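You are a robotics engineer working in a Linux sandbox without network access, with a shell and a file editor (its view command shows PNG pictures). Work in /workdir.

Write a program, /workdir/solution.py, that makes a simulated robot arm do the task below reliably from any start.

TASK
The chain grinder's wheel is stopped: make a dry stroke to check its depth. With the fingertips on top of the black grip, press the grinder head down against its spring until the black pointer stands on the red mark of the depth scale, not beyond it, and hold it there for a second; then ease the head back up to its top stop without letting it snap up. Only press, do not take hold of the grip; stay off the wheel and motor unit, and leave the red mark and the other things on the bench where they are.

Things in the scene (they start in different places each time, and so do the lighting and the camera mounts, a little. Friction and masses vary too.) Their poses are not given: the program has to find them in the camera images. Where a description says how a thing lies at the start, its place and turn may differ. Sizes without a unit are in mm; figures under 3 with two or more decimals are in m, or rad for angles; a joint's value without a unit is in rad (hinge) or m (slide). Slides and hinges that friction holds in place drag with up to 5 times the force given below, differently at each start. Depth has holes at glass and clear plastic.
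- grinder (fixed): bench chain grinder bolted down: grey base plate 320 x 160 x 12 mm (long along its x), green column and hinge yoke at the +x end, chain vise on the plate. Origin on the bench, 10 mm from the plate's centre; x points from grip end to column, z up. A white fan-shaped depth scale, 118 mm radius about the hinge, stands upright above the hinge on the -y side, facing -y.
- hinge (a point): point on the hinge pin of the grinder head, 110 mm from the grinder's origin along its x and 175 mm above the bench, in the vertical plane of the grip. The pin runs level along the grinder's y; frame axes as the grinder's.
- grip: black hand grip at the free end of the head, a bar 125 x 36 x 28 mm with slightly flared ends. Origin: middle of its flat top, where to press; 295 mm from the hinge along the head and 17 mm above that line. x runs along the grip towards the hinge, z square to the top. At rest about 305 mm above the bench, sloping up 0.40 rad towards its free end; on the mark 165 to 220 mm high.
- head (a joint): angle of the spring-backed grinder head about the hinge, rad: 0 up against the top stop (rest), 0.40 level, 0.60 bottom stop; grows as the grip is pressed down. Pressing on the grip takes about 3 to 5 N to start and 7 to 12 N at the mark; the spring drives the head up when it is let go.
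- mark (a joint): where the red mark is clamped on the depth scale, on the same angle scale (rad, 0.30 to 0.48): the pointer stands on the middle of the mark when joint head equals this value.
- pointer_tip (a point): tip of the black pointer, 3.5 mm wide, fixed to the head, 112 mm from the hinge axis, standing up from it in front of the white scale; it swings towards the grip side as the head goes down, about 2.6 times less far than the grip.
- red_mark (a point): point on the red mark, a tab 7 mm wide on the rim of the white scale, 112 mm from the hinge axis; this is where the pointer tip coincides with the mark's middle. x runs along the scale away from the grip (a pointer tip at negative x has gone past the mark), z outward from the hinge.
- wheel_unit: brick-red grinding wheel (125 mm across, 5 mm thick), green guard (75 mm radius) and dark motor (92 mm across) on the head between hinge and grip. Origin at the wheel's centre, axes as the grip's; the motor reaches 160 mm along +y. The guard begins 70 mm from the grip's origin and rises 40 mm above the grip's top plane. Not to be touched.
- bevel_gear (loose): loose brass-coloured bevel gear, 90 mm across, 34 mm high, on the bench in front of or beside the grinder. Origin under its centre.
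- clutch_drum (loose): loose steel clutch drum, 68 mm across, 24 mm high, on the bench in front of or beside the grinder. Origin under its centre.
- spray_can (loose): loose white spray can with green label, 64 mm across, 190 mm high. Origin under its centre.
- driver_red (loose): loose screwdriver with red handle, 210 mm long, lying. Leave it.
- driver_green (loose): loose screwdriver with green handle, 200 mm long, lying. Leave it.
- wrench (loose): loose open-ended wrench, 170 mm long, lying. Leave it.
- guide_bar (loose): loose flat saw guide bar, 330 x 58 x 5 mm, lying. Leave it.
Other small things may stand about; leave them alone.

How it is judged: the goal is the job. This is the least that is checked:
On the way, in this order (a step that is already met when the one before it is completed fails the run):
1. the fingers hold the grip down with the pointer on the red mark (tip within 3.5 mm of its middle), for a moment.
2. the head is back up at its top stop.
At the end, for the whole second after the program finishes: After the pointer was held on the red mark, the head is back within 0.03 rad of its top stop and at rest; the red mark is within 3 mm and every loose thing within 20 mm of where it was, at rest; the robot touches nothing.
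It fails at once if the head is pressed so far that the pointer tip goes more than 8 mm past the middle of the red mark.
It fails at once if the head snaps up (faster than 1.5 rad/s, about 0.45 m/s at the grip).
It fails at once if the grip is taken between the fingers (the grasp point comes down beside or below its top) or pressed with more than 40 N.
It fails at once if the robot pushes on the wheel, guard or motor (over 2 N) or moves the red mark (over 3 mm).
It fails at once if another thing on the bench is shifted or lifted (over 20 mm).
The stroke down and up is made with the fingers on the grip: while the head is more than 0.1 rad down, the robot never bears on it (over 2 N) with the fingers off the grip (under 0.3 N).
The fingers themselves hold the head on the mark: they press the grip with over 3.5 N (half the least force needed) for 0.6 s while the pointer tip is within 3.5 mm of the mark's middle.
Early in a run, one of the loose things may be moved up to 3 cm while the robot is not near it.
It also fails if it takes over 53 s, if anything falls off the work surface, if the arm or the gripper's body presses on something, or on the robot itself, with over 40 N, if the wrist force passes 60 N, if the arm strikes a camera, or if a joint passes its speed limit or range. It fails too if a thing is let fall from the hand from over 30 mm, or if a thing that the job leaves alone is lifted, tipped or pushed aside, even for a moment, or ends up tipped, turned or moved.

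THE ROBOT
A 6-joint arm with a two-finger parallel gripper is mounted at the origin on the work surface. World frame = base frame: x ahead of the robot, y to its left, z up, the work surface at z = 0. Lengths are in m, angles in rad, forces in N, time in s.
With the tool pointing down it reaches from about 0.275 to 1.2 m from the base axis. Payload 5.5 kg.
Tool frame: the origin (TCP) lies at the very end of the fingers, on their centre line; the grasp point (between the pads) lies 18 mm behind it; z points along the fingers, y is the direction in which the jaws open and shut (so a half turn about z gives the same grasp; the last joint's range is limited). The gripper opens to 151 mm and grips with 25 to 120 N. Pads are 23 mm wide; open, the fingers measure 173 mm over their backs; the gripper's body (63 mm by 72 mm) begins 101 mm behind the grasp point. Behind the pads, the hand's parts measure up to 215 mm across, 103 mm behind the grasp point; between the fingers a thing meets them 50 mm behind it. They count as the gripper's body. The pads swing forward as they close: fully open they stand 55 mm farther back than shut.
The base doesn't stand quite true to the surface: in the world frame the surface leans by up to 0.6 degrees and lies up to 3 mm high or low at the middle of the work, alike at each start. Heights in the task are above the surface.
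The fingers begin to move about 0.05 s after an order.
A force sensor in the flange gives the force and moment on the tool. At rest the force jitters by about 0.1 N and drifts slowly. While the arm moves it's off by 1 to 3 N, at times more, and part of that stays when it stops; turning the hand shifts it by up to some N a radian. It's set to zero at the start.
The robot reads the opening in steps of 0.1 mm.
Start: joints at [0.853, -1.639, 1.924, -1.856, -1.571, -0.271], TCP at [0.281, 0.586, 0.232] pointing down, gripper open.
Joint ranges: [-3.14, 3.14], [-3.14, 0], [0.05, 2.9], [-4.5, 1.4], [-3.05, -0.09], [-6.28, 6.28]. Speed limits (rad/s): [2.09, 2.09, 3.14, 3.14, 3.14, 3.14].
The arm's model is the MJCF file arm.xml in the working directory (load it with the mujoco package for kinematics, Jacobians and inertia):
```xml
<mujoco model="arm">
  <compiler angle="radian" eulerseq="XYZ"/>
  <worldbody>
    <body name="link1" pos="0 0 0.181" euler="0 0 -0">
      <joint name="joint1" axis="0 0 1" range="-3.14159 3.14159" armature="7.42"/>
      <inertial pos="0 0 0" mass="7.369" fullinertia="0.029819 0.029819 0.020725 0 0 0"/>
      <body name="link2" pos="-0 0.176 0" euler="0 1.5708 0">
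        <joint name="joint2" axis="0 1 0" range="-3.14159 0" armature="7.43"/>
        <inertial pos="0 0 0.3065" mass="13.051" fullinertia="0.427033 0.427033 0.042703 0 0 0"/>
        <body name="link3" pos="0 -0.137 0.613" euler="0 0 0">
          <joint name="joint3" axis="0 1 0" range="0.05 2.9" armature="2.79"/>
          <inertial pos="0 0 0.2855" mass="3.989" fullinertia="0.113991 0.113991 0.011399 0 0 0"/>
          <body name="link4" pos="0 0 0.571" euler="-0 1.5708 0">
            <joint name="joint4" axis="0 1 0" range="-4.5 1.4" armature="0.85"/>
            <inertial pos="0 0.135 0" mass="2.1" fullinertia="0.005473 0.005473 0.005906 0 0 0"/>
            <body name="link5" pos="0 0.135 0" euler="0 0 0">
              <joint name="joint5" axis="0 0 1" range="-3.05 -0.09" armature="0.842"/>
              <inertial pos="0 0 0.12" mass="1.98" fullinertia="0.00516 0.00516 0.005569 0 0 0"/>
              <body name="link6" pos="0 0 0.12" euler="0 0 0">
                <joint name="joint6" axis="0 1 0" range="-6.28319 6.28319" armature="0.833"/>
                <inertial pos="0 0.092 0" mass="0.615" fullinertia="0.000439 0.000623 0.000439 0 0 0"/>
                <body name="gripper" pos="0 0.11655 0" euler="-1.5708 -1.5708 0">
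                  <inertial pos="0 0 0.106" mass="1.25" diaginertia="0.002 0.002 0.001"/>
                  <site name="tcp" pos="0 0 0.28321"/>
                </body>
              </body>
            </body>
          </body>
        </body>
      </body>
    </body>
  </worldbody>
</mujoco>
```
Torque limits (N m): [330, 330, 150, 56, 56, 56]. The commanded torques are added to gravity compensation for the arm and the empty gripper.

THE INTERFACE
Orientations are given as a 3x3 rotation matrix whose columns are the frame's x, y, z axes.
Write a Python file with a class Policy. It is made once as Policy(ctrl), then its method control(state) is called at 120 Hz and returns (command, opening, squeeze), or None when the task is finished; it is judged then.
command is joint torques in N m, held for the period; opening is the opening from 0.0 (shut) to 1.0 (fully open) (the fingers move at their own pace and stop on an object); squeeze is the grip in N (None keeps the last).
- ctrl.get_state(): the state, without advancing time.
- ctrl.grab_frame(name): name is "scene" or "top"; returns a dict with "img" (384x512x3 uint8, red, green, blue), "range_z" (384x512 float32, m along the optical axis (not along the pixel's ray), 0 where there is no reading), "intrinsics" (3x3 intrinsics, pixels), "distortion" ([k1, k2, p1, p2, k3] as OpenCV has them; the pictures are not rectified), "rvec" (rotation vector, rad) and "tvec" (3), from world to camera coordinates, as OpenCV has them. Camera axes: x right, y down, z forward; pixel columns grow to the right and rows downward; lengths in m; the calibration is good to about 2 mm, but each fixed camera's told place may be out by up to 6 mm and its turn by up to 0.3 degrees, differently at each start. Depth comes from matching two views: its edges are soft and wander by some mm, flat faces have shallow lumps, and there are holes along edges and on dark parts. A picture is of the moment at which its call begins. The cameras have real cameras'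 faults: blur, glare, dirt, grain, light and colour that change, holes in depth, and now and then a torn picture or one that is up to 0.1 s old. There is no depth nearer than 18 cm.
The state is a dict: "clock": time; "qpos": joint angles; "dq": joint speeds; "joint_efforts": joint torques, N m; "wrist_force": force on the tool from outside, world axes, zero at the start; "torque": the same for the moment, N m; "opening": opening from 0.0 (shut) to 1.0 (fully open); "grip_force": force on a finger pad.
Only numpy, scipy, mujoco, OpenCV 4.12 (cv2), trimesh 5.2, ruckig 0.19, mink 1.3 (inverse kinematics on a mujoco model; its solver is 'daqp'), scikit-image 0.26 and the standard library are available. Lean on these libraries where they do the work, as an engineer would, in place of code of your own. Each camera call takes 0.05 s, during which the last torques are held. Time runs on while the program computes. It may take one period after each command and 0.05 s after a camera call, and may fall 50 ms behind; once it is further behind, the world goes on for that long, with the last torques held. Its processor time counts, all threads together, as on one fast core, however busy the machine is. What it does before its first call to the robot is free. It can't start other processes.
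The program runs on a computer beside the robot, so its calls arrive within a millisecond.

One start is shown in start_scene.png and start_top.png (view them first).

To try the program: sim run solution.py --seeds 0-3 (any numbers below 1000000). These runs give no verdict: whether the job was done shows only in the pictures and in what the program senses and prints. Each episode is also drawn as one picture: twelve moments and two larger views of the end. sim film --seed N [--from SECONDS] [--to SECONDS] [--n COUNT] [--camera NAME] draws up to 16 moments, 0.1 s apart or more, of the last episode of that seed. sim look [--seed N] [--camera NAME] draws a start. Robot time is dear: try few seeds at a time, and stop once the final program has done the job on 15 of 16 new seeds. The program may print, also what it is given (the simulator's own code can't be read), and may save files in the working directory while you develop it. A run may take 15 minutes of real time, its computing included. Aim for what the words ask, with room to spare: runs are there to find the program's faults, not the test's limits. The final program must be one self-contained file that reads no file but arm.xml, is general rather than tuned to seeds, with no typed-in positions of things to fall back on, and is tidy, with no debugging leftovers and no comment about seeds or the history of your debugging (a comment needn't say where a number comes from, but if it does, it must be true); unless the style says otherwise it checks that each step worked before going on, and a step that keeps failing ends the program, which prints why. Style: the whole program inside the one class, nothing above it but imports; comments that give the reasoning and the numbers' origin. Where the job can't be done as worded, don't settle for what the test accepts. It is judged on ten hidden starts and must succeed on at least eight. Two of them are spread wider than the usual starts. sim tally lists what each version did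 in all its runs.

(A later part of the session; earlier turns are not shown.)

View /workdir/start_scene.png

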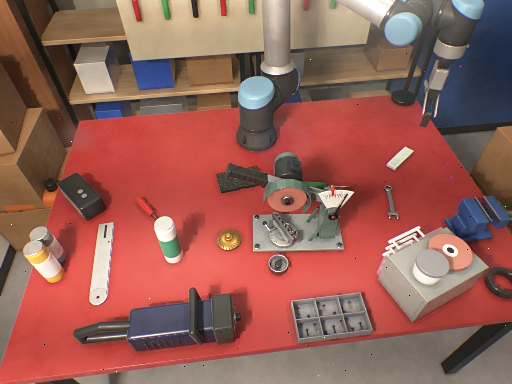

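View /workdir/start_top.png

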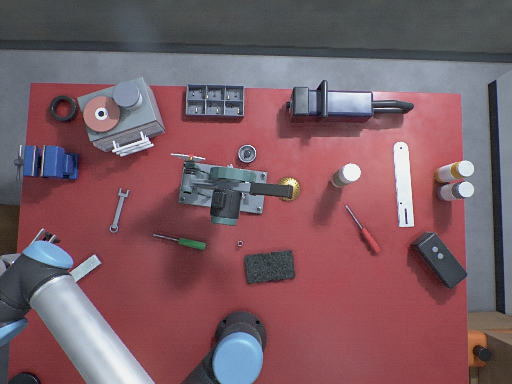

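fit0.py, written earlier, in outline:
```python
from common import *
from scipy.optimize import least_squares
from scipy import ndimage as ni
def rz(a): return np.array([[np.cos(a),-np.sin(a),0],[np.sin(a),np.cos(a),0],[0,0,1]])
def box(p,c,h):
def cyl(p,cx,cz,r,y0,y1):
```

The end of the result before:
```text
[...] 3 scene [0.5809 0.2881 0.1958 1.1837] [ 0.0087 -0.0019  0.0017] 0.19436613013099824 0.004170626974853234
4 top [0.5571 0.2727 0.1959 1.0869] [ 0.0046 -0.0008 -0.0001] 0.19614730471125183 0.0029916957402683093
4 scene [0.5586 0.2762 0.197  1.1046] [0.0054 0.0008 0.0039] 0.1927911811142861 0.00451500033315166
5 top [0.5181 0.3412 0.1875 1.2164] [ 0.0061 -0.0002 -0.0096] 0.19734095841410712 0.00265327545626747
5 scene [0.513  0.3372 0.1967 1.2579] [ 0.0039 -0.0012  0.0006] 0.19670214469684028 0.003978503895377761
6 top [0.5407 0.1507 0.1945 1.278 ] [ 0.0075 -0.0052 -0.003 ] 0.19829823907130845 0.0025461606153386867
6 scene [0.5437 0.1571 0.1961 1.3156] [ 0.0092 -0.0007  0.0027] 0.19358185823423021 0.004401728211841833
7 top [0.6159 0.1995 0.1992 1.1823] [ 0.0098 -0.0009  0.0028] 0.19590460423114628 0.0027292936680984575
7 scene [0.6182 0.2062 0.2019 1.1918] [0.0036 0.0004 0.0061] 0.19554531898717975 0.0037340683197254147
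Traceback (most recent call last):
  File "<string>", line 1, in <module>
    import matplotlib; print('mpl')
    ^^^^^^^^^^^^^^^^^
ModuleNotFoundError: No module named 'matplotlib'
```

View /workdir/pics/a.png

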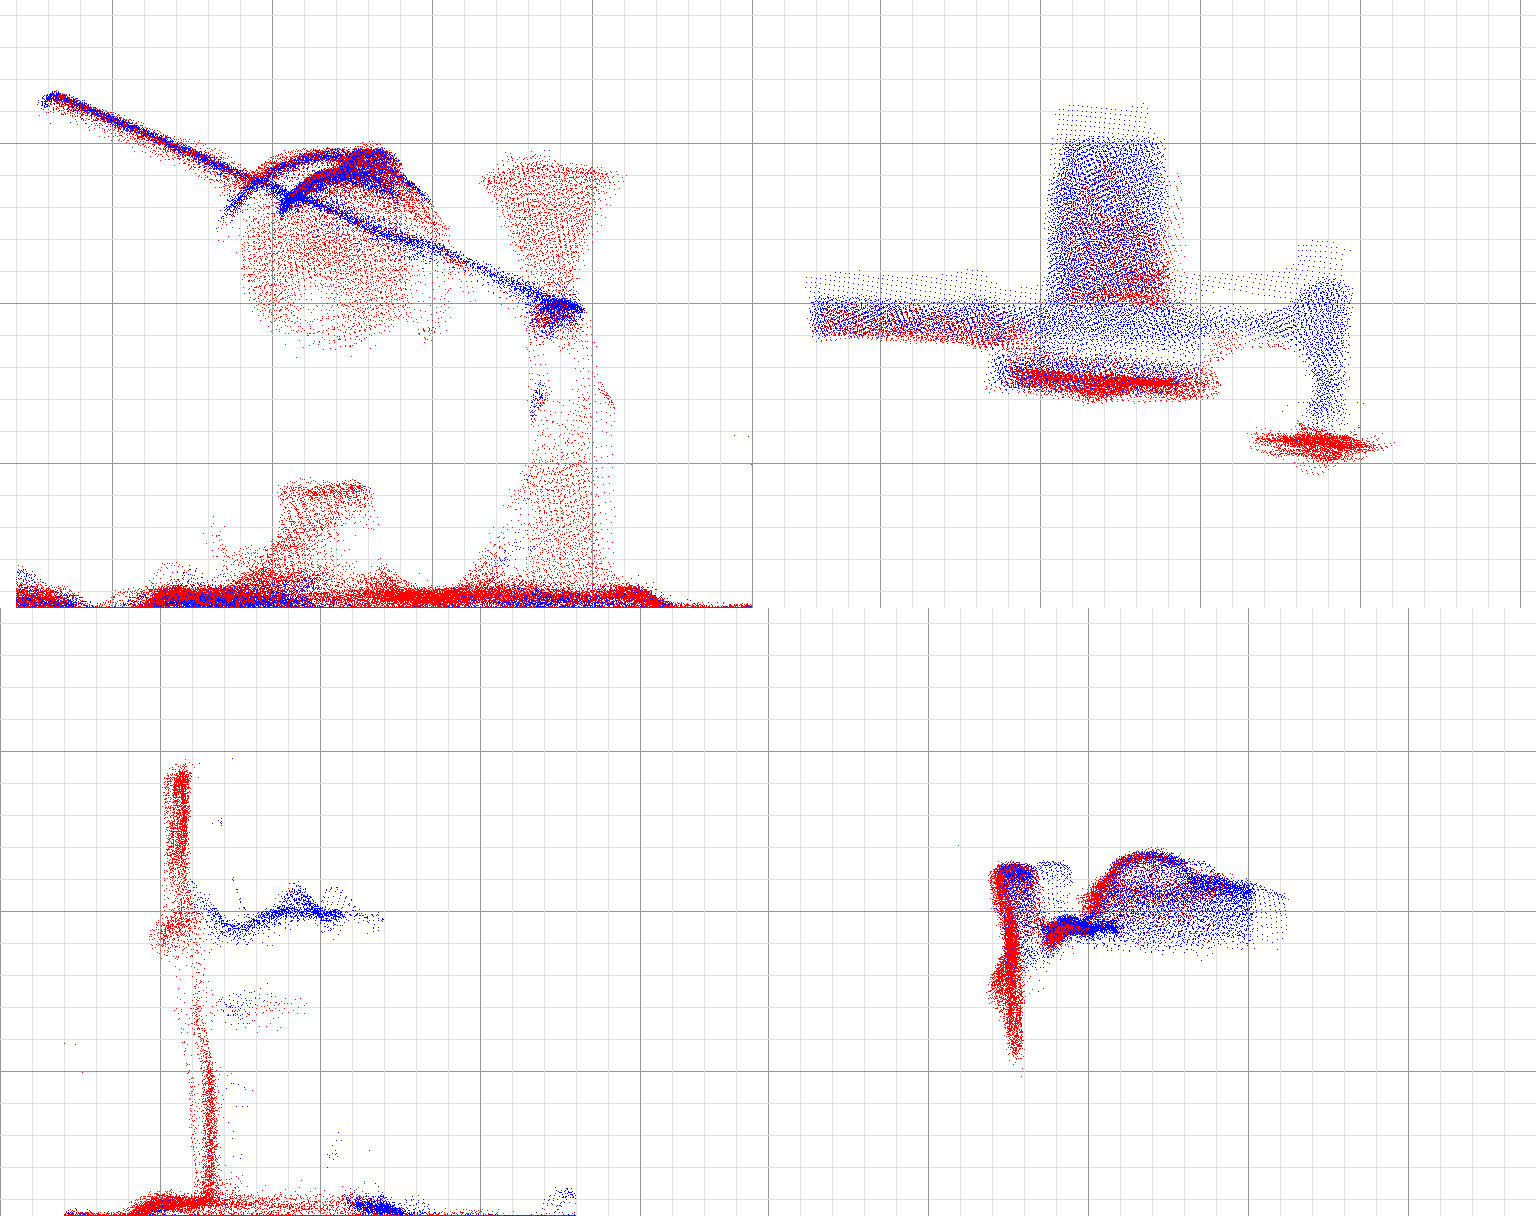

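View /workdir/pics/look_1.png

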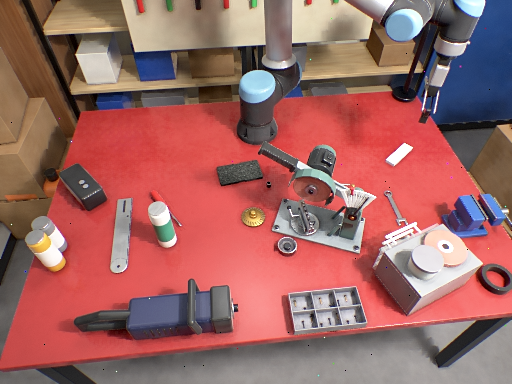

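```bash
cd /workdir; cat > fit1.py <<'E'
from fit0 import *
from scipy.spatial.transform import Rotation as Ro
def parts(p,g):
    h=p@H
    return np.array([box(h,[-.295,0,.003],[.0625,.018,.014]),cyl(h,g[0],-.018,.075,g[1],g[2]),cyl(h,g[0],-.018,.046,0.015,g[3]),box(h,[-.12,0,0],[.12,.014,g[4]]),
      box(p,[0,g[5]+.002,.075],[.055,.002,.04]),cyl(p,0,0,g[6],-.07,.04),box(h,[g[0],g[7],.03],[g[8],g[9],g[10]])])
p0=pickle.load(open('data/poses0.pkl','rb'))
S=[]
for i in range(8):
    d=load(i)
    for n in ['top','scene']:
        z=med(d[n]);P=cloud(d[n][0],z)
        zz=np.nan_to_num(z); ok=(ni.maximum_filter(zz,3)-ni.minimum_filter(zz,3)<.025)&(zz>0)
        T=P[ok&(np.abs(P[...,2])<.02)&(P[...,0]>.1)&(P[...,0]<.85)&(np.abs(P[...,1])<.6)]
        A=np.c_[T[:,0]-.55,T[:,1],np.ones(len(T))]
        pl=least_squares(lambda k:A@k-T[:,2],[0,0,0],loss='cauchy',f_scale=.002).x
        x=p0[i,n];x=np.r_[(x[:3]+rz(x[3])@[-.022,-.012,0])[:2],x[3]]
        Q=P[ok&(P[...,2]>.18)&(P[...,2]<.36)]
        L=(Q-[*x[:2],0])@rz(x[2]);Q=Q[(L[:,0]>-.36)&(L[:,0]<.08)&(L[:,1]>-.11)&(L[:,1]<.15)]
        S.append([i,n,Q,pl,x])
def fr(s,x):
    pl=s[3];return np.r_[x[:2],pl@[x[0]-.55,x[1],1]+.175],Ro.from_rotvec([pl[1],-pl[0],0]).as_matrix()@rz(x[2])
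def res(s,x,g):
    o,R=fr(s,x);return parts((s[2]-o)@R,g).min(0)
g=np.array([-.145,-.038,-.012,.125,.012,-.074,.02,.055,.02,.02,.012])
from scipy.sparse import lil_matrix
N=sum(len(s[2]) for s in S);J=lil_matrix((N,48+len(g)),dtype=int);k=0
for j,s in enumerate(S): J[k:k+len(s[2]),3*j:3*j+3]=1;k+=len(s[2])
J[:,48:]=1
r=least_squares(lambda v:np.concatenate([res(s,v[3*j:3*j+3],v[48:]) for j,s in enumerate(S)]),np.r_[np.concatenate([s[4] for s in S]),g],jac_sparsity=J,loss='soft_l1',f_scale=.002,x_scale='jac')
print(r.x[48:]);ims=[];poses={}
for j,s in enumerate(S):
    x=r.x[3*j:3*j+3];print(s[0],s[1],x,np.median(np.abs(res(s,x,r.x[48:]))),len(s[2]))
    o,R=fr(s,x);ims.append((s[1],(s[2]-o)@R));poses[s[0],s[1]]=o,R
pickle.dump(poses,open('data/poses1.pkl','wb'))
out=[]
for a,b,off,sel in [(0,2,(.37,.19),lambda L:L@H),(0,1,(.37,.19),lambda L:L[L[:,2]>-.02])]:
    im=np.full((608,768,3),255,np.uint8)
    for t in np.arange(-.4,.4,.02):
        col=(150,)*3 if abs(t*10-round(t*10))<.01 else (225,)*3
        cv2.line(im,(int((t+off[0])*1600),0),(int((t+off[0])*1600),999),col);cv2.line(im,(0,int((off[1]-t)*1600)),(999,int((off[1]-t)*1600)),col)
    for n,L in ims:
        L=sel(L)
        u=((L[:,a]+off[0])*1600).astype(int).clip(0,767);v=((off[1]-L[:,b])*1600).astype(int).clip(0,607)
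        im[v,u]=(255,0,0) if n=='top' else (0,0,255)
    out.append(im)
cv2.imwrite('pics/a.png',grid(out,2))
o=[];o2=[]
for i in range(8):
    d=load(i);im=np.mean([f['img'] for f in d['scene']],0).astype(np.float32)
    Z,X=np.mgrid[.16:-.04:400j,-.095:.095:380j];O,R=poses[i,'scene']
    uv=proj(d['scene'][0],np.dstack([X,X*0+r.x[53],Z])@R.T+O).astype(np.float32)
    o.append(cv2.remap(im,uv[...,0],uv[...,1],cv2.INTER_CUBIC).clip(0,255))
    im=np.mean([f['img'] for f in d['top']],0).astype(np.float32)
    Y,X=np.mgrid[.15:-.12:270j,-.4:.1:500j];O,R=poses[i,'top']
    uv=proj(d['top'][0],np.dstack([X,Y,X*0+.017])@H.T@R.T+O).astype(np.float32)
    t=cv2.remap(im,uv[...,0],uv[...,1],cv2.INTER_CUBIC).clip(0,255);cv2.rectangle(t,(42,132),(167,168),(0,255,0));o2.append(t)
o.append(np.mean(o,0))
for t in o: cv2.circle(t,(190,320),236,(0,255,0));cv2.circle(t,(190,320),2,(0,255,0))
cv2.imwrite('pics/b.png',grid(o,3)[...,::-1].astype(np.uint8));cv2.imwrite('pics/c.png',grid(o2,3)[...,::-1].astype(np.uint8))
E
python3 fit1.py
```

View /workdir/pics/a.png

View /workdir/pics/b.png

View /workdir/pics/c.png

```text
[-0.1564 -0.0367 -0.0236  0.2167  0.0178 -0.0661  0.019   0.0641  0.0226  0.043   0.0233]
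0 top [0.5867 0.1723 1.0317] 0.0025920766707791722 2033
0 scene [0.5873 0.1726 0.9888] 0.002545163263755608 1850
1 top [0.5241 0.2521 1.6852] 0.002159836688659513 2183
1 scene [0.5395 0.2445 1.6454] 0.0021757871583609287 2135
2 top [0.5201 0.0694 1.0923] 0.00241306108338174 2027
2 scene [0.5239 0.0706 1.029 ] 0.0022399799286441716 1711
3 top [0.5827 0.2633 1.177 ] 0.0023026355638696323 1811
3 scene [0.5932 0.2623 1.1192] 0.002344553201387139 1895
4 top [0.5632 0.2507 1.0896] 0.0025758873680307697 1838
4 scene [0.5727 0.2492 1.0212] 0.00245253186295823 1872
5 top [0.5231 0.3213 1.2391] 0.002400976473631765 1883
5 scene [0.532  0.3113 1.1668] 0.002148774627025598 1854
6 top [0.5436 0.1325 1.3095] 0.0025755447597514292 2057
6 scene [0.5628 0.1313 1.2259] 0.002396466584626487 1920
7 top [0.6231 0.1761 1.1663] 0.002265879128291048 2052
7 scene [0.6318 0.1809 1.1265] 0.0020199278574527923 2268
```

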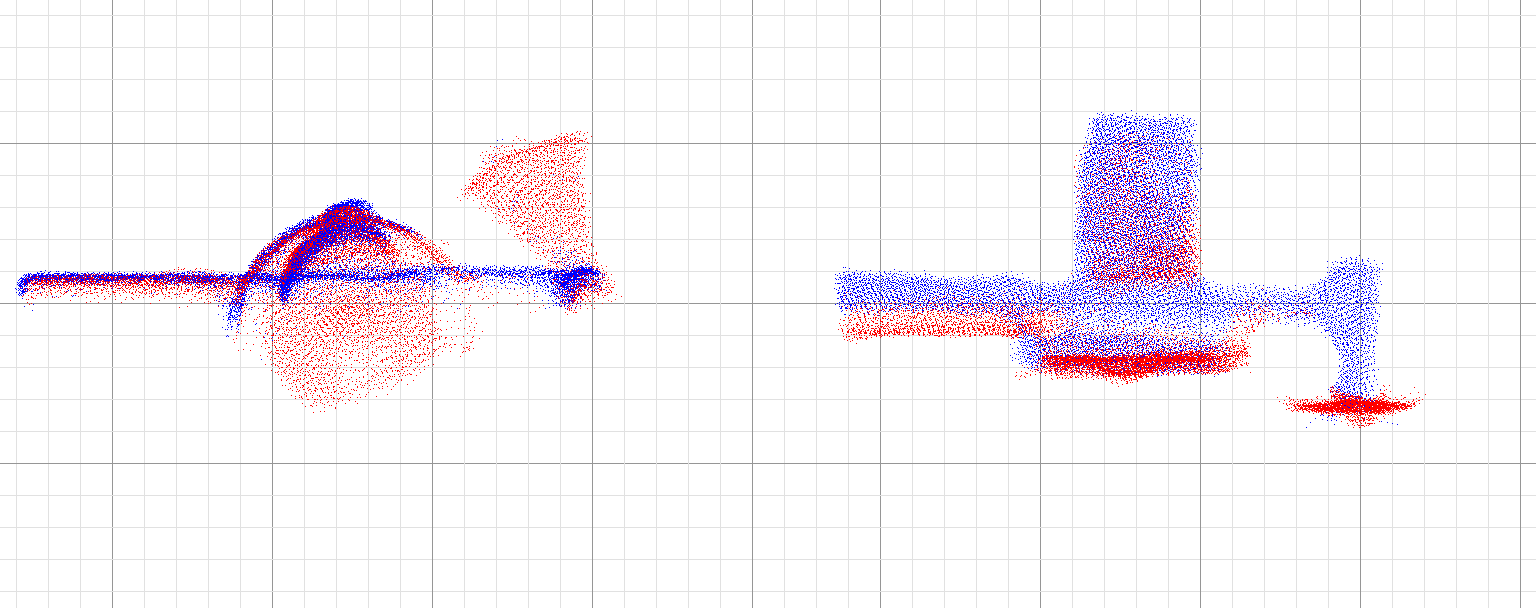

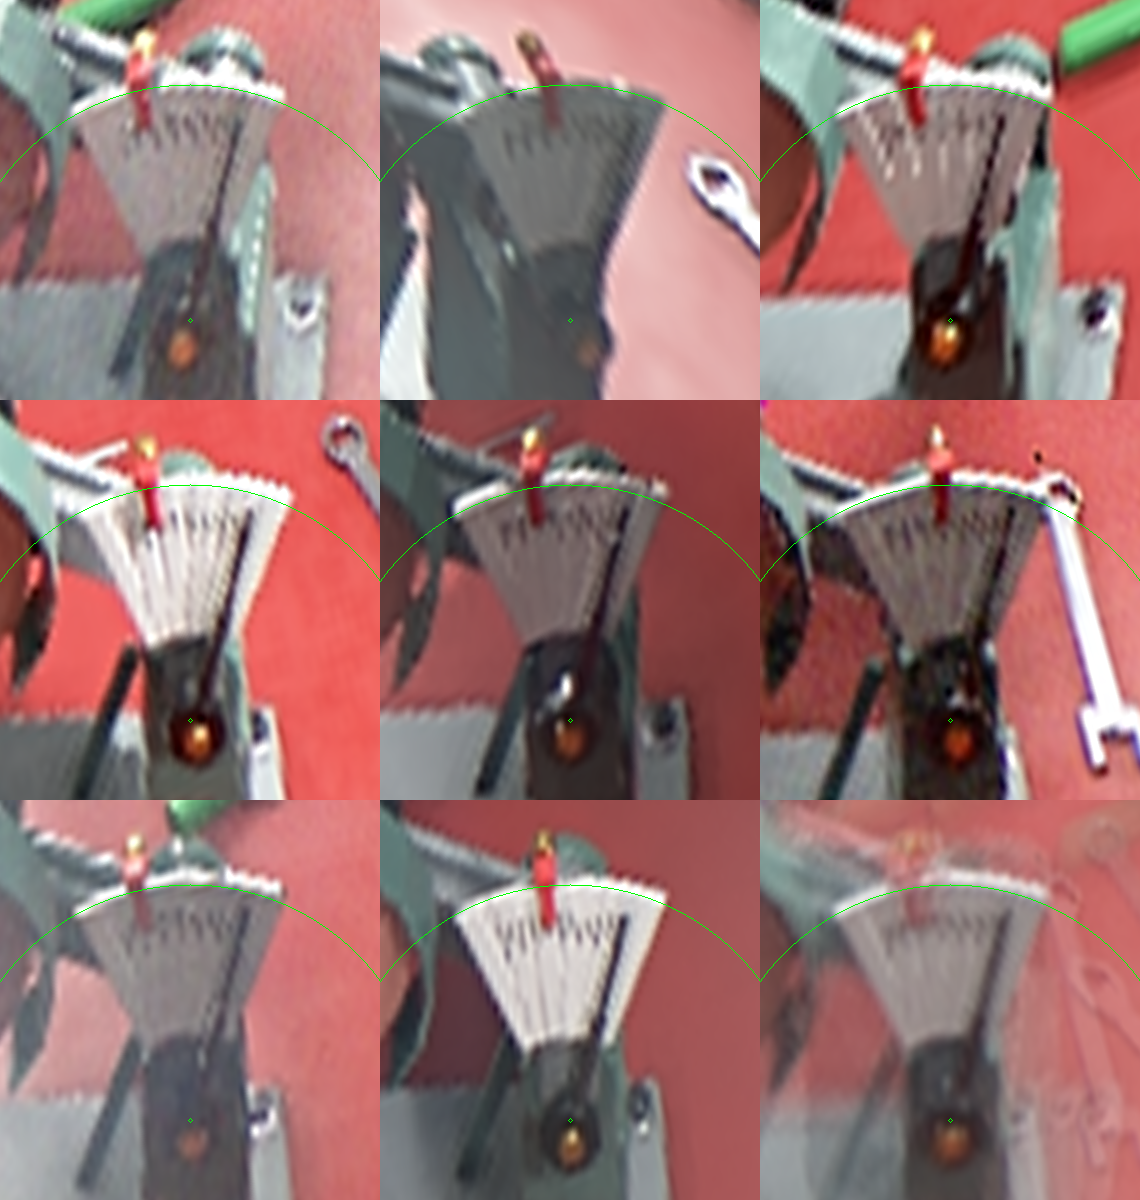

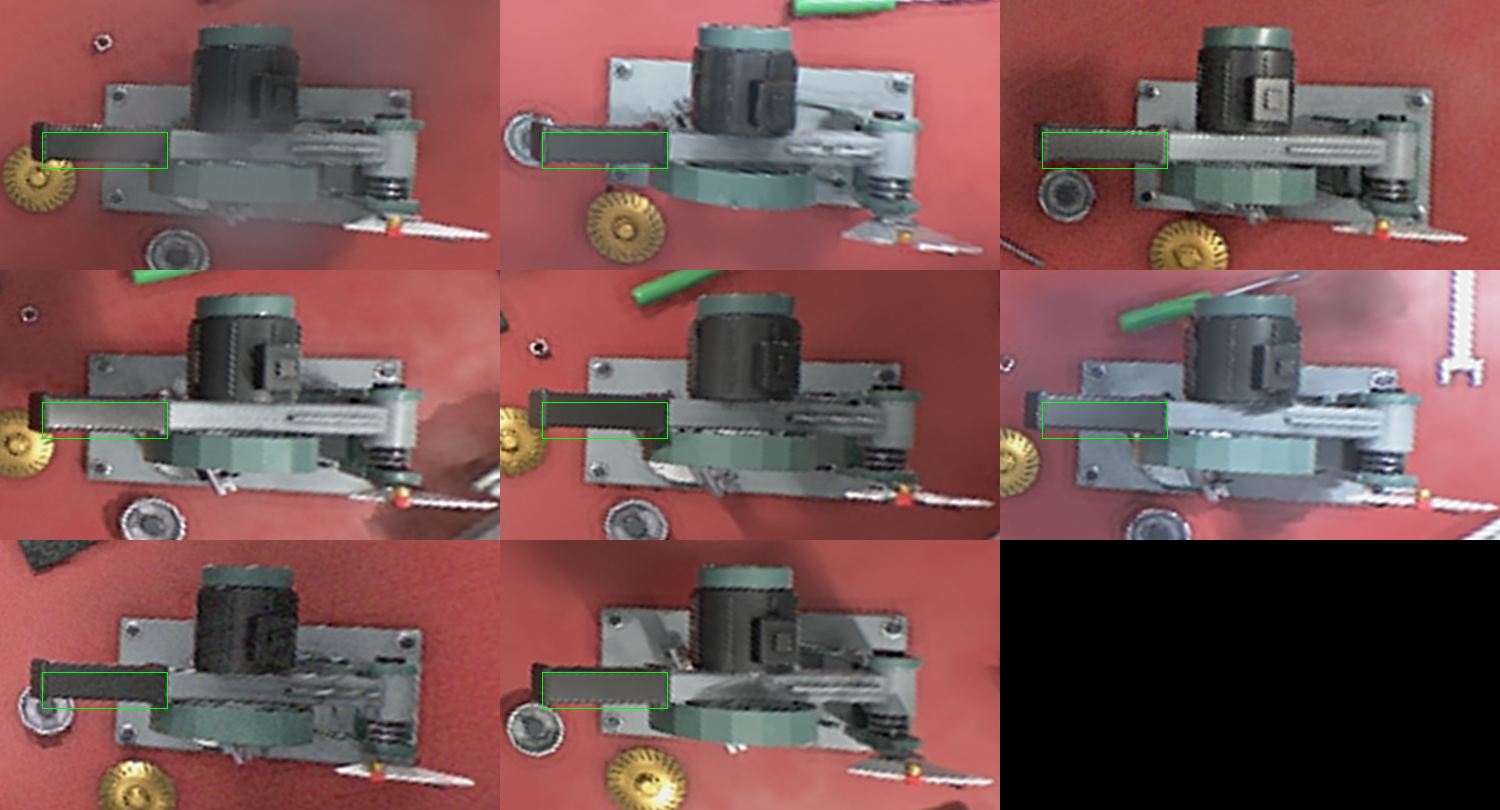

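```bash
cd /workdir; cat > fit2.py <<'E'
from fit0 import *
from scipy.spatial.transform import Rotation as Ro
import itertools
p1=pickle.load(open('data/poses1.pkl','rb'))
def bx(c,h): return np.array(c)+np.array(list(itertools.product((-1,1),repeat=3)))*h
def drum(cx,cz,r,ys,a): return np.array([[cx+r*np.sin(t),y,cz+r*np.cos(t)] for y in ys for t in a])
names='plx ply gl gw gh fy fa0 fa1 fr ft mx mz my mr gx'.split()
g0=np.array([-.12,0,.0625,.018,.014,-.066,-.48,.42,.118,.004,-.15,.0,.105,.046,-.295])
def parts(g):
    ys=(g[5],g[5]+g[9])
    return [bx([g[0],g[1],-.169],[.16,.08,.006]),bx([g[14],0,.003],g[2:5])@H.T,
      np.vstack([drum(0,0,g[8],ys,np.linspace(g[6],g[7],6)),drum(0,0,.045,ys,g[6:8])]),
      drum(g[10],g[11],g[13],(.02,g[12]),np.linspace(0,2*np.pi,17)[:-1])@H.T]
def pose(s,x): return s['O']+s['R']@[x[0],x[1],0],s['R']@rz(x[2])
def pieces(s,x,g):
    O,R=pose(s,x);out=[];k=0
    for V in parts(g):
        uv=proj(s['f'],V@R.T+O);h=cv2.convexHull(uv.astype(np.float32),returnPoints=False).ravel()
        for a,b in zip(h,np.roll(h,-1)):
            L=np.linalg.norm(uv[a]-uv[b]);n=int(round(L/6))
            for j in range(n): out.append((a+k,b+k,(j+.5)/n))
        k+=len(V)
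    out=np.array(out);return out[:,0].astype(int),out[:,1].astype(int),out[:,2:]
def pts(s,x,g,pc):
    O,R=pose(s,x);V=np.vstack(parts(g))@R.T+O;a,b,t=pc
    return V[a]*(1-t)+V[b]*t,V[b]-V[a]
def measure(s,x,g,rng):
    pc=pieces(s,x,g);P,D=pts(s,x,g,pc);uv=proj(s['f'],P);t=proj(s['f'],P+D*.01)-uv;t/=np.linalg.norm(t,axis=1)[:,None];n=t[:,::-1]*[1,-1]
    o=np.arange(-rng-.5,rng+.51,.125)
    G=(uv[:,None,None]+n[:,None,None]*o[None,:,None,None]+t[:,None,None]*np.linspace(-2.5,2.5,6)[None,None,:,None]).astype(np.float32)
    pr=cv2.remap(s['im'],G.reshape(len(uv),-1,2),None,cv2.INTER_CUBIC).reshape(len(uv),len(o),6,3).mean(2)
    gr=np.linalg.norm(pr[:,8:]-pr[:,:-8],axis=2);k=gr.argmax(1)
    zc=(P@cv2.Rodrigues(np.array(s['f']['rvec']))[0].T+s['f']['tvec'])[:,2]
    zm=s['z'][uv[:,1].round().astype(int),uv[:,0].round().astype(int)]
    w=(k>0)&(k<gr.shape[1]-1)&~(zm<zc-.03)&(gr.max(1)>10)
    s['m']=pc,uv+n*o[4:-4][k][:,None],n,w
def res(s,x,g):
    pc,q,n,w=s['m'];return ((proj(s['f'],pts(s,x,g,pc)[0])-q)*n).sum(1)[w]
S=[]
for i in range(8):
    d=load(i)
    for n in ['top','scene']:
        O,R=p1[i,n]
        S.append(dict(i=i,n=n,f=d[n][0],z=med(d[n]),im=np.mean([f['img'] for f in d[n]],0).astype(np.float32),O=O,R=R@rz(-.02 if n=='top' else .035)))
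X=np.zeros((16,3));g=g0.copy()
sig=np.full(len(g),.01);sig[6:8]=.1;sig[14]=.0005
for rng in (5,4,3,2,2,1.5):
    for s,x in zip(S,X): measure(s,x,g,rng)
    r=least_squares(lambda v:np.concatenate([res(s,v[3*j:3*j+3],v[48:]) for j,s in enumerate(S)]+[(v[48:]-g0)/sig*.3]),np.r_[X.ravel(),g],loss='cauchy',f_scale=rng/6,x_scale='jac',max_nfev=15)
    X=r.x[:48].reshape(16,3);g=r.x[48:];print(dict(zip(names,g.round(4).tolist())))
o=[];poses={}
for s,x in zip(S,X):
    O,R=pose(s,x);poses[s['i'],s['n']]=O,R;print(s['i'],s['n'],O,np.arctan2(R[1,0],R[0,0]).round(4),np.median(np.abs(res(s,x,g))).round(2))
    c=proj(s['f'],O+R@[-.13,0,-.02]).astype(int)-[80,75];im=cv2.resize(s['im'][c[1]:c[1]+150,c[0]:c[0]+160],None,fx=5,fy=5,interpolation=cv2.INTER_CUBIC).clip(0,255).astype(np.uint8)
    for V in parts(g): cv2.polylines(im,[cv2.convexHull(((proj(s['f'],V@R.T+O)-c)*5+2).round().astype(np.int32))],True,(0,255,0))
    for q in s['m'][1][s['m'][3]]: cv2.circle(im,tuple(((q-c)*5+2).round().astype(int).tolist()),2,(0,0,255),-1)
    o.append(im)
cv2.imwrite('pics/a.png',grid([o[k] for k in (2,3,14,15)],2)[...,::-1]);pickle.dump(poses,open('data/poses2.pkl','wb'))
E
time python3 fit2.py
```

View /workdir/pics/a.png

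```text
{'plx': -0.097, 'ply': -0.0116, 'gl': 0.065, 'gw': 0.0176, 'gh': 0.0106, 'fy': -0.071, 'fa0': -0.504, 'fa1': 0.4953, 'fr': 0.1111, 'ft': 0.0047, 'mx': -0.1466, 'mz': 0.0057, 'my': 0.1037, 'mr': 0.0461, 'gx': -0.2897}
{'plx': -0.0911, 'ply': -0.0124, 'gl': 0.0651, 'gw': 0.0175, 'gh': 0.0111, 'fy': -0.0698, 'fa0': -0.4839, 'fa1': 0.5494, 'fr': 0.1187, 'ft': -0.005, 'mx': -0.1433, 'mz': 0.0065, 'my': 0.1038, 'mr': 0.046, 'gx': -0.2866}
{'plx': -0.0911, 'ply': -0.0123, 'gl': 0.0652, 'gw': 0.0175, 'gh': 0.0111, 'fy': -0.0752, 'fa0': -0.4826, 'fa1': 0.5807, 'fr': 0.119, 'ft': 0.0056, 'mx': -0.1439, 'mz': 0.0082, 'my': 0.104, 'mr': 0.0458, 'gx': -0.2866}
{'plx': -0.0911, 'ply': -0.0126, 'gl': 0.0656, 'gw': 0.0174, 'gh': 0.0113, 'fy': -0.0716, 'fa0': -0.4646, 'fa1': 0.5953, 'fr': 0.1114, 'ft': 0.004, 'mx': -0.1439, 'mz': 0.0087, 'my': 0.1038, 'mr': 0.0457, 'gx': -0.2867}
{'plx': -0.0911, 'ply': -0.0125, 'gl': 0.0655, 'gw': 0.0174, 'gh': 0.0113, 'fy': -0.071, 'fa0': -0.4668, 'fa1': 0.5966, 'fr': 0.1105, 'ft': 0.0043, 'mx': -0.144, 'mz': 0.0086, 'my': 0.1039, 'mr': 0.0457, 'gx': -0.2868}
{'plx': -0.0907, 'ply': -0.0126, 'gl': 0.0657, 'gw': 0.0174, 'gh': 0.0113, 'fy': -0.0711, 'fa0': -0.4612, 'fa1': 0.6093, 'fr': 0.1105, 'ft': 0.004, 'mx': -0.1436, 'mz': 0.0087, 'my': 0.1039, 'mr': 0.0456, 'gx': -0.2864}
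0 top [0.5854 0.1645 0.1785] 1.0035 0.18
0 scene [0.5713 0.1668 0.1832] 1.009 0.24
1 top [0.5298 0.2442 0.1756] 1.6578 0.22
1 scene [0.5277 0.2348 0.1735] 1.6766 0.26
2 top [0.52   0.0591 0.1771] 1.0663 0.2
2 scene [0.5102 0.0661 0.1738] 1.056 0.4
3 top [0.5829 0.2552 0.1753] 1.1522 0.33
3 scene [0.5778 0.2593 0.1765] 1.1607 0.2
4 top [0.5624 0.2425 0.1748] 1.0461 0.17
4 scene [0.5545 0.2453 0.1791] 1.0559 0.26
5 top [0.5266 0.3094 0.1652] 1.1924 0.19
5 scene [0.5181 0.3067 0.1751] 1.2011 0.27
6 top [0.5477 0.1218 0.1714] 1.2598 0.13
6 scene [0.5477 0.1237 0.1776] 1.2687 0.44
7 top [0.6217 0.1687 0.1784] 1.1528 0.35
7 scene [0.6178 0.1745 0.1814] 1.1581 0.31

real	0m12.221s
user	0m35.276s
sys	0m0.164s
```

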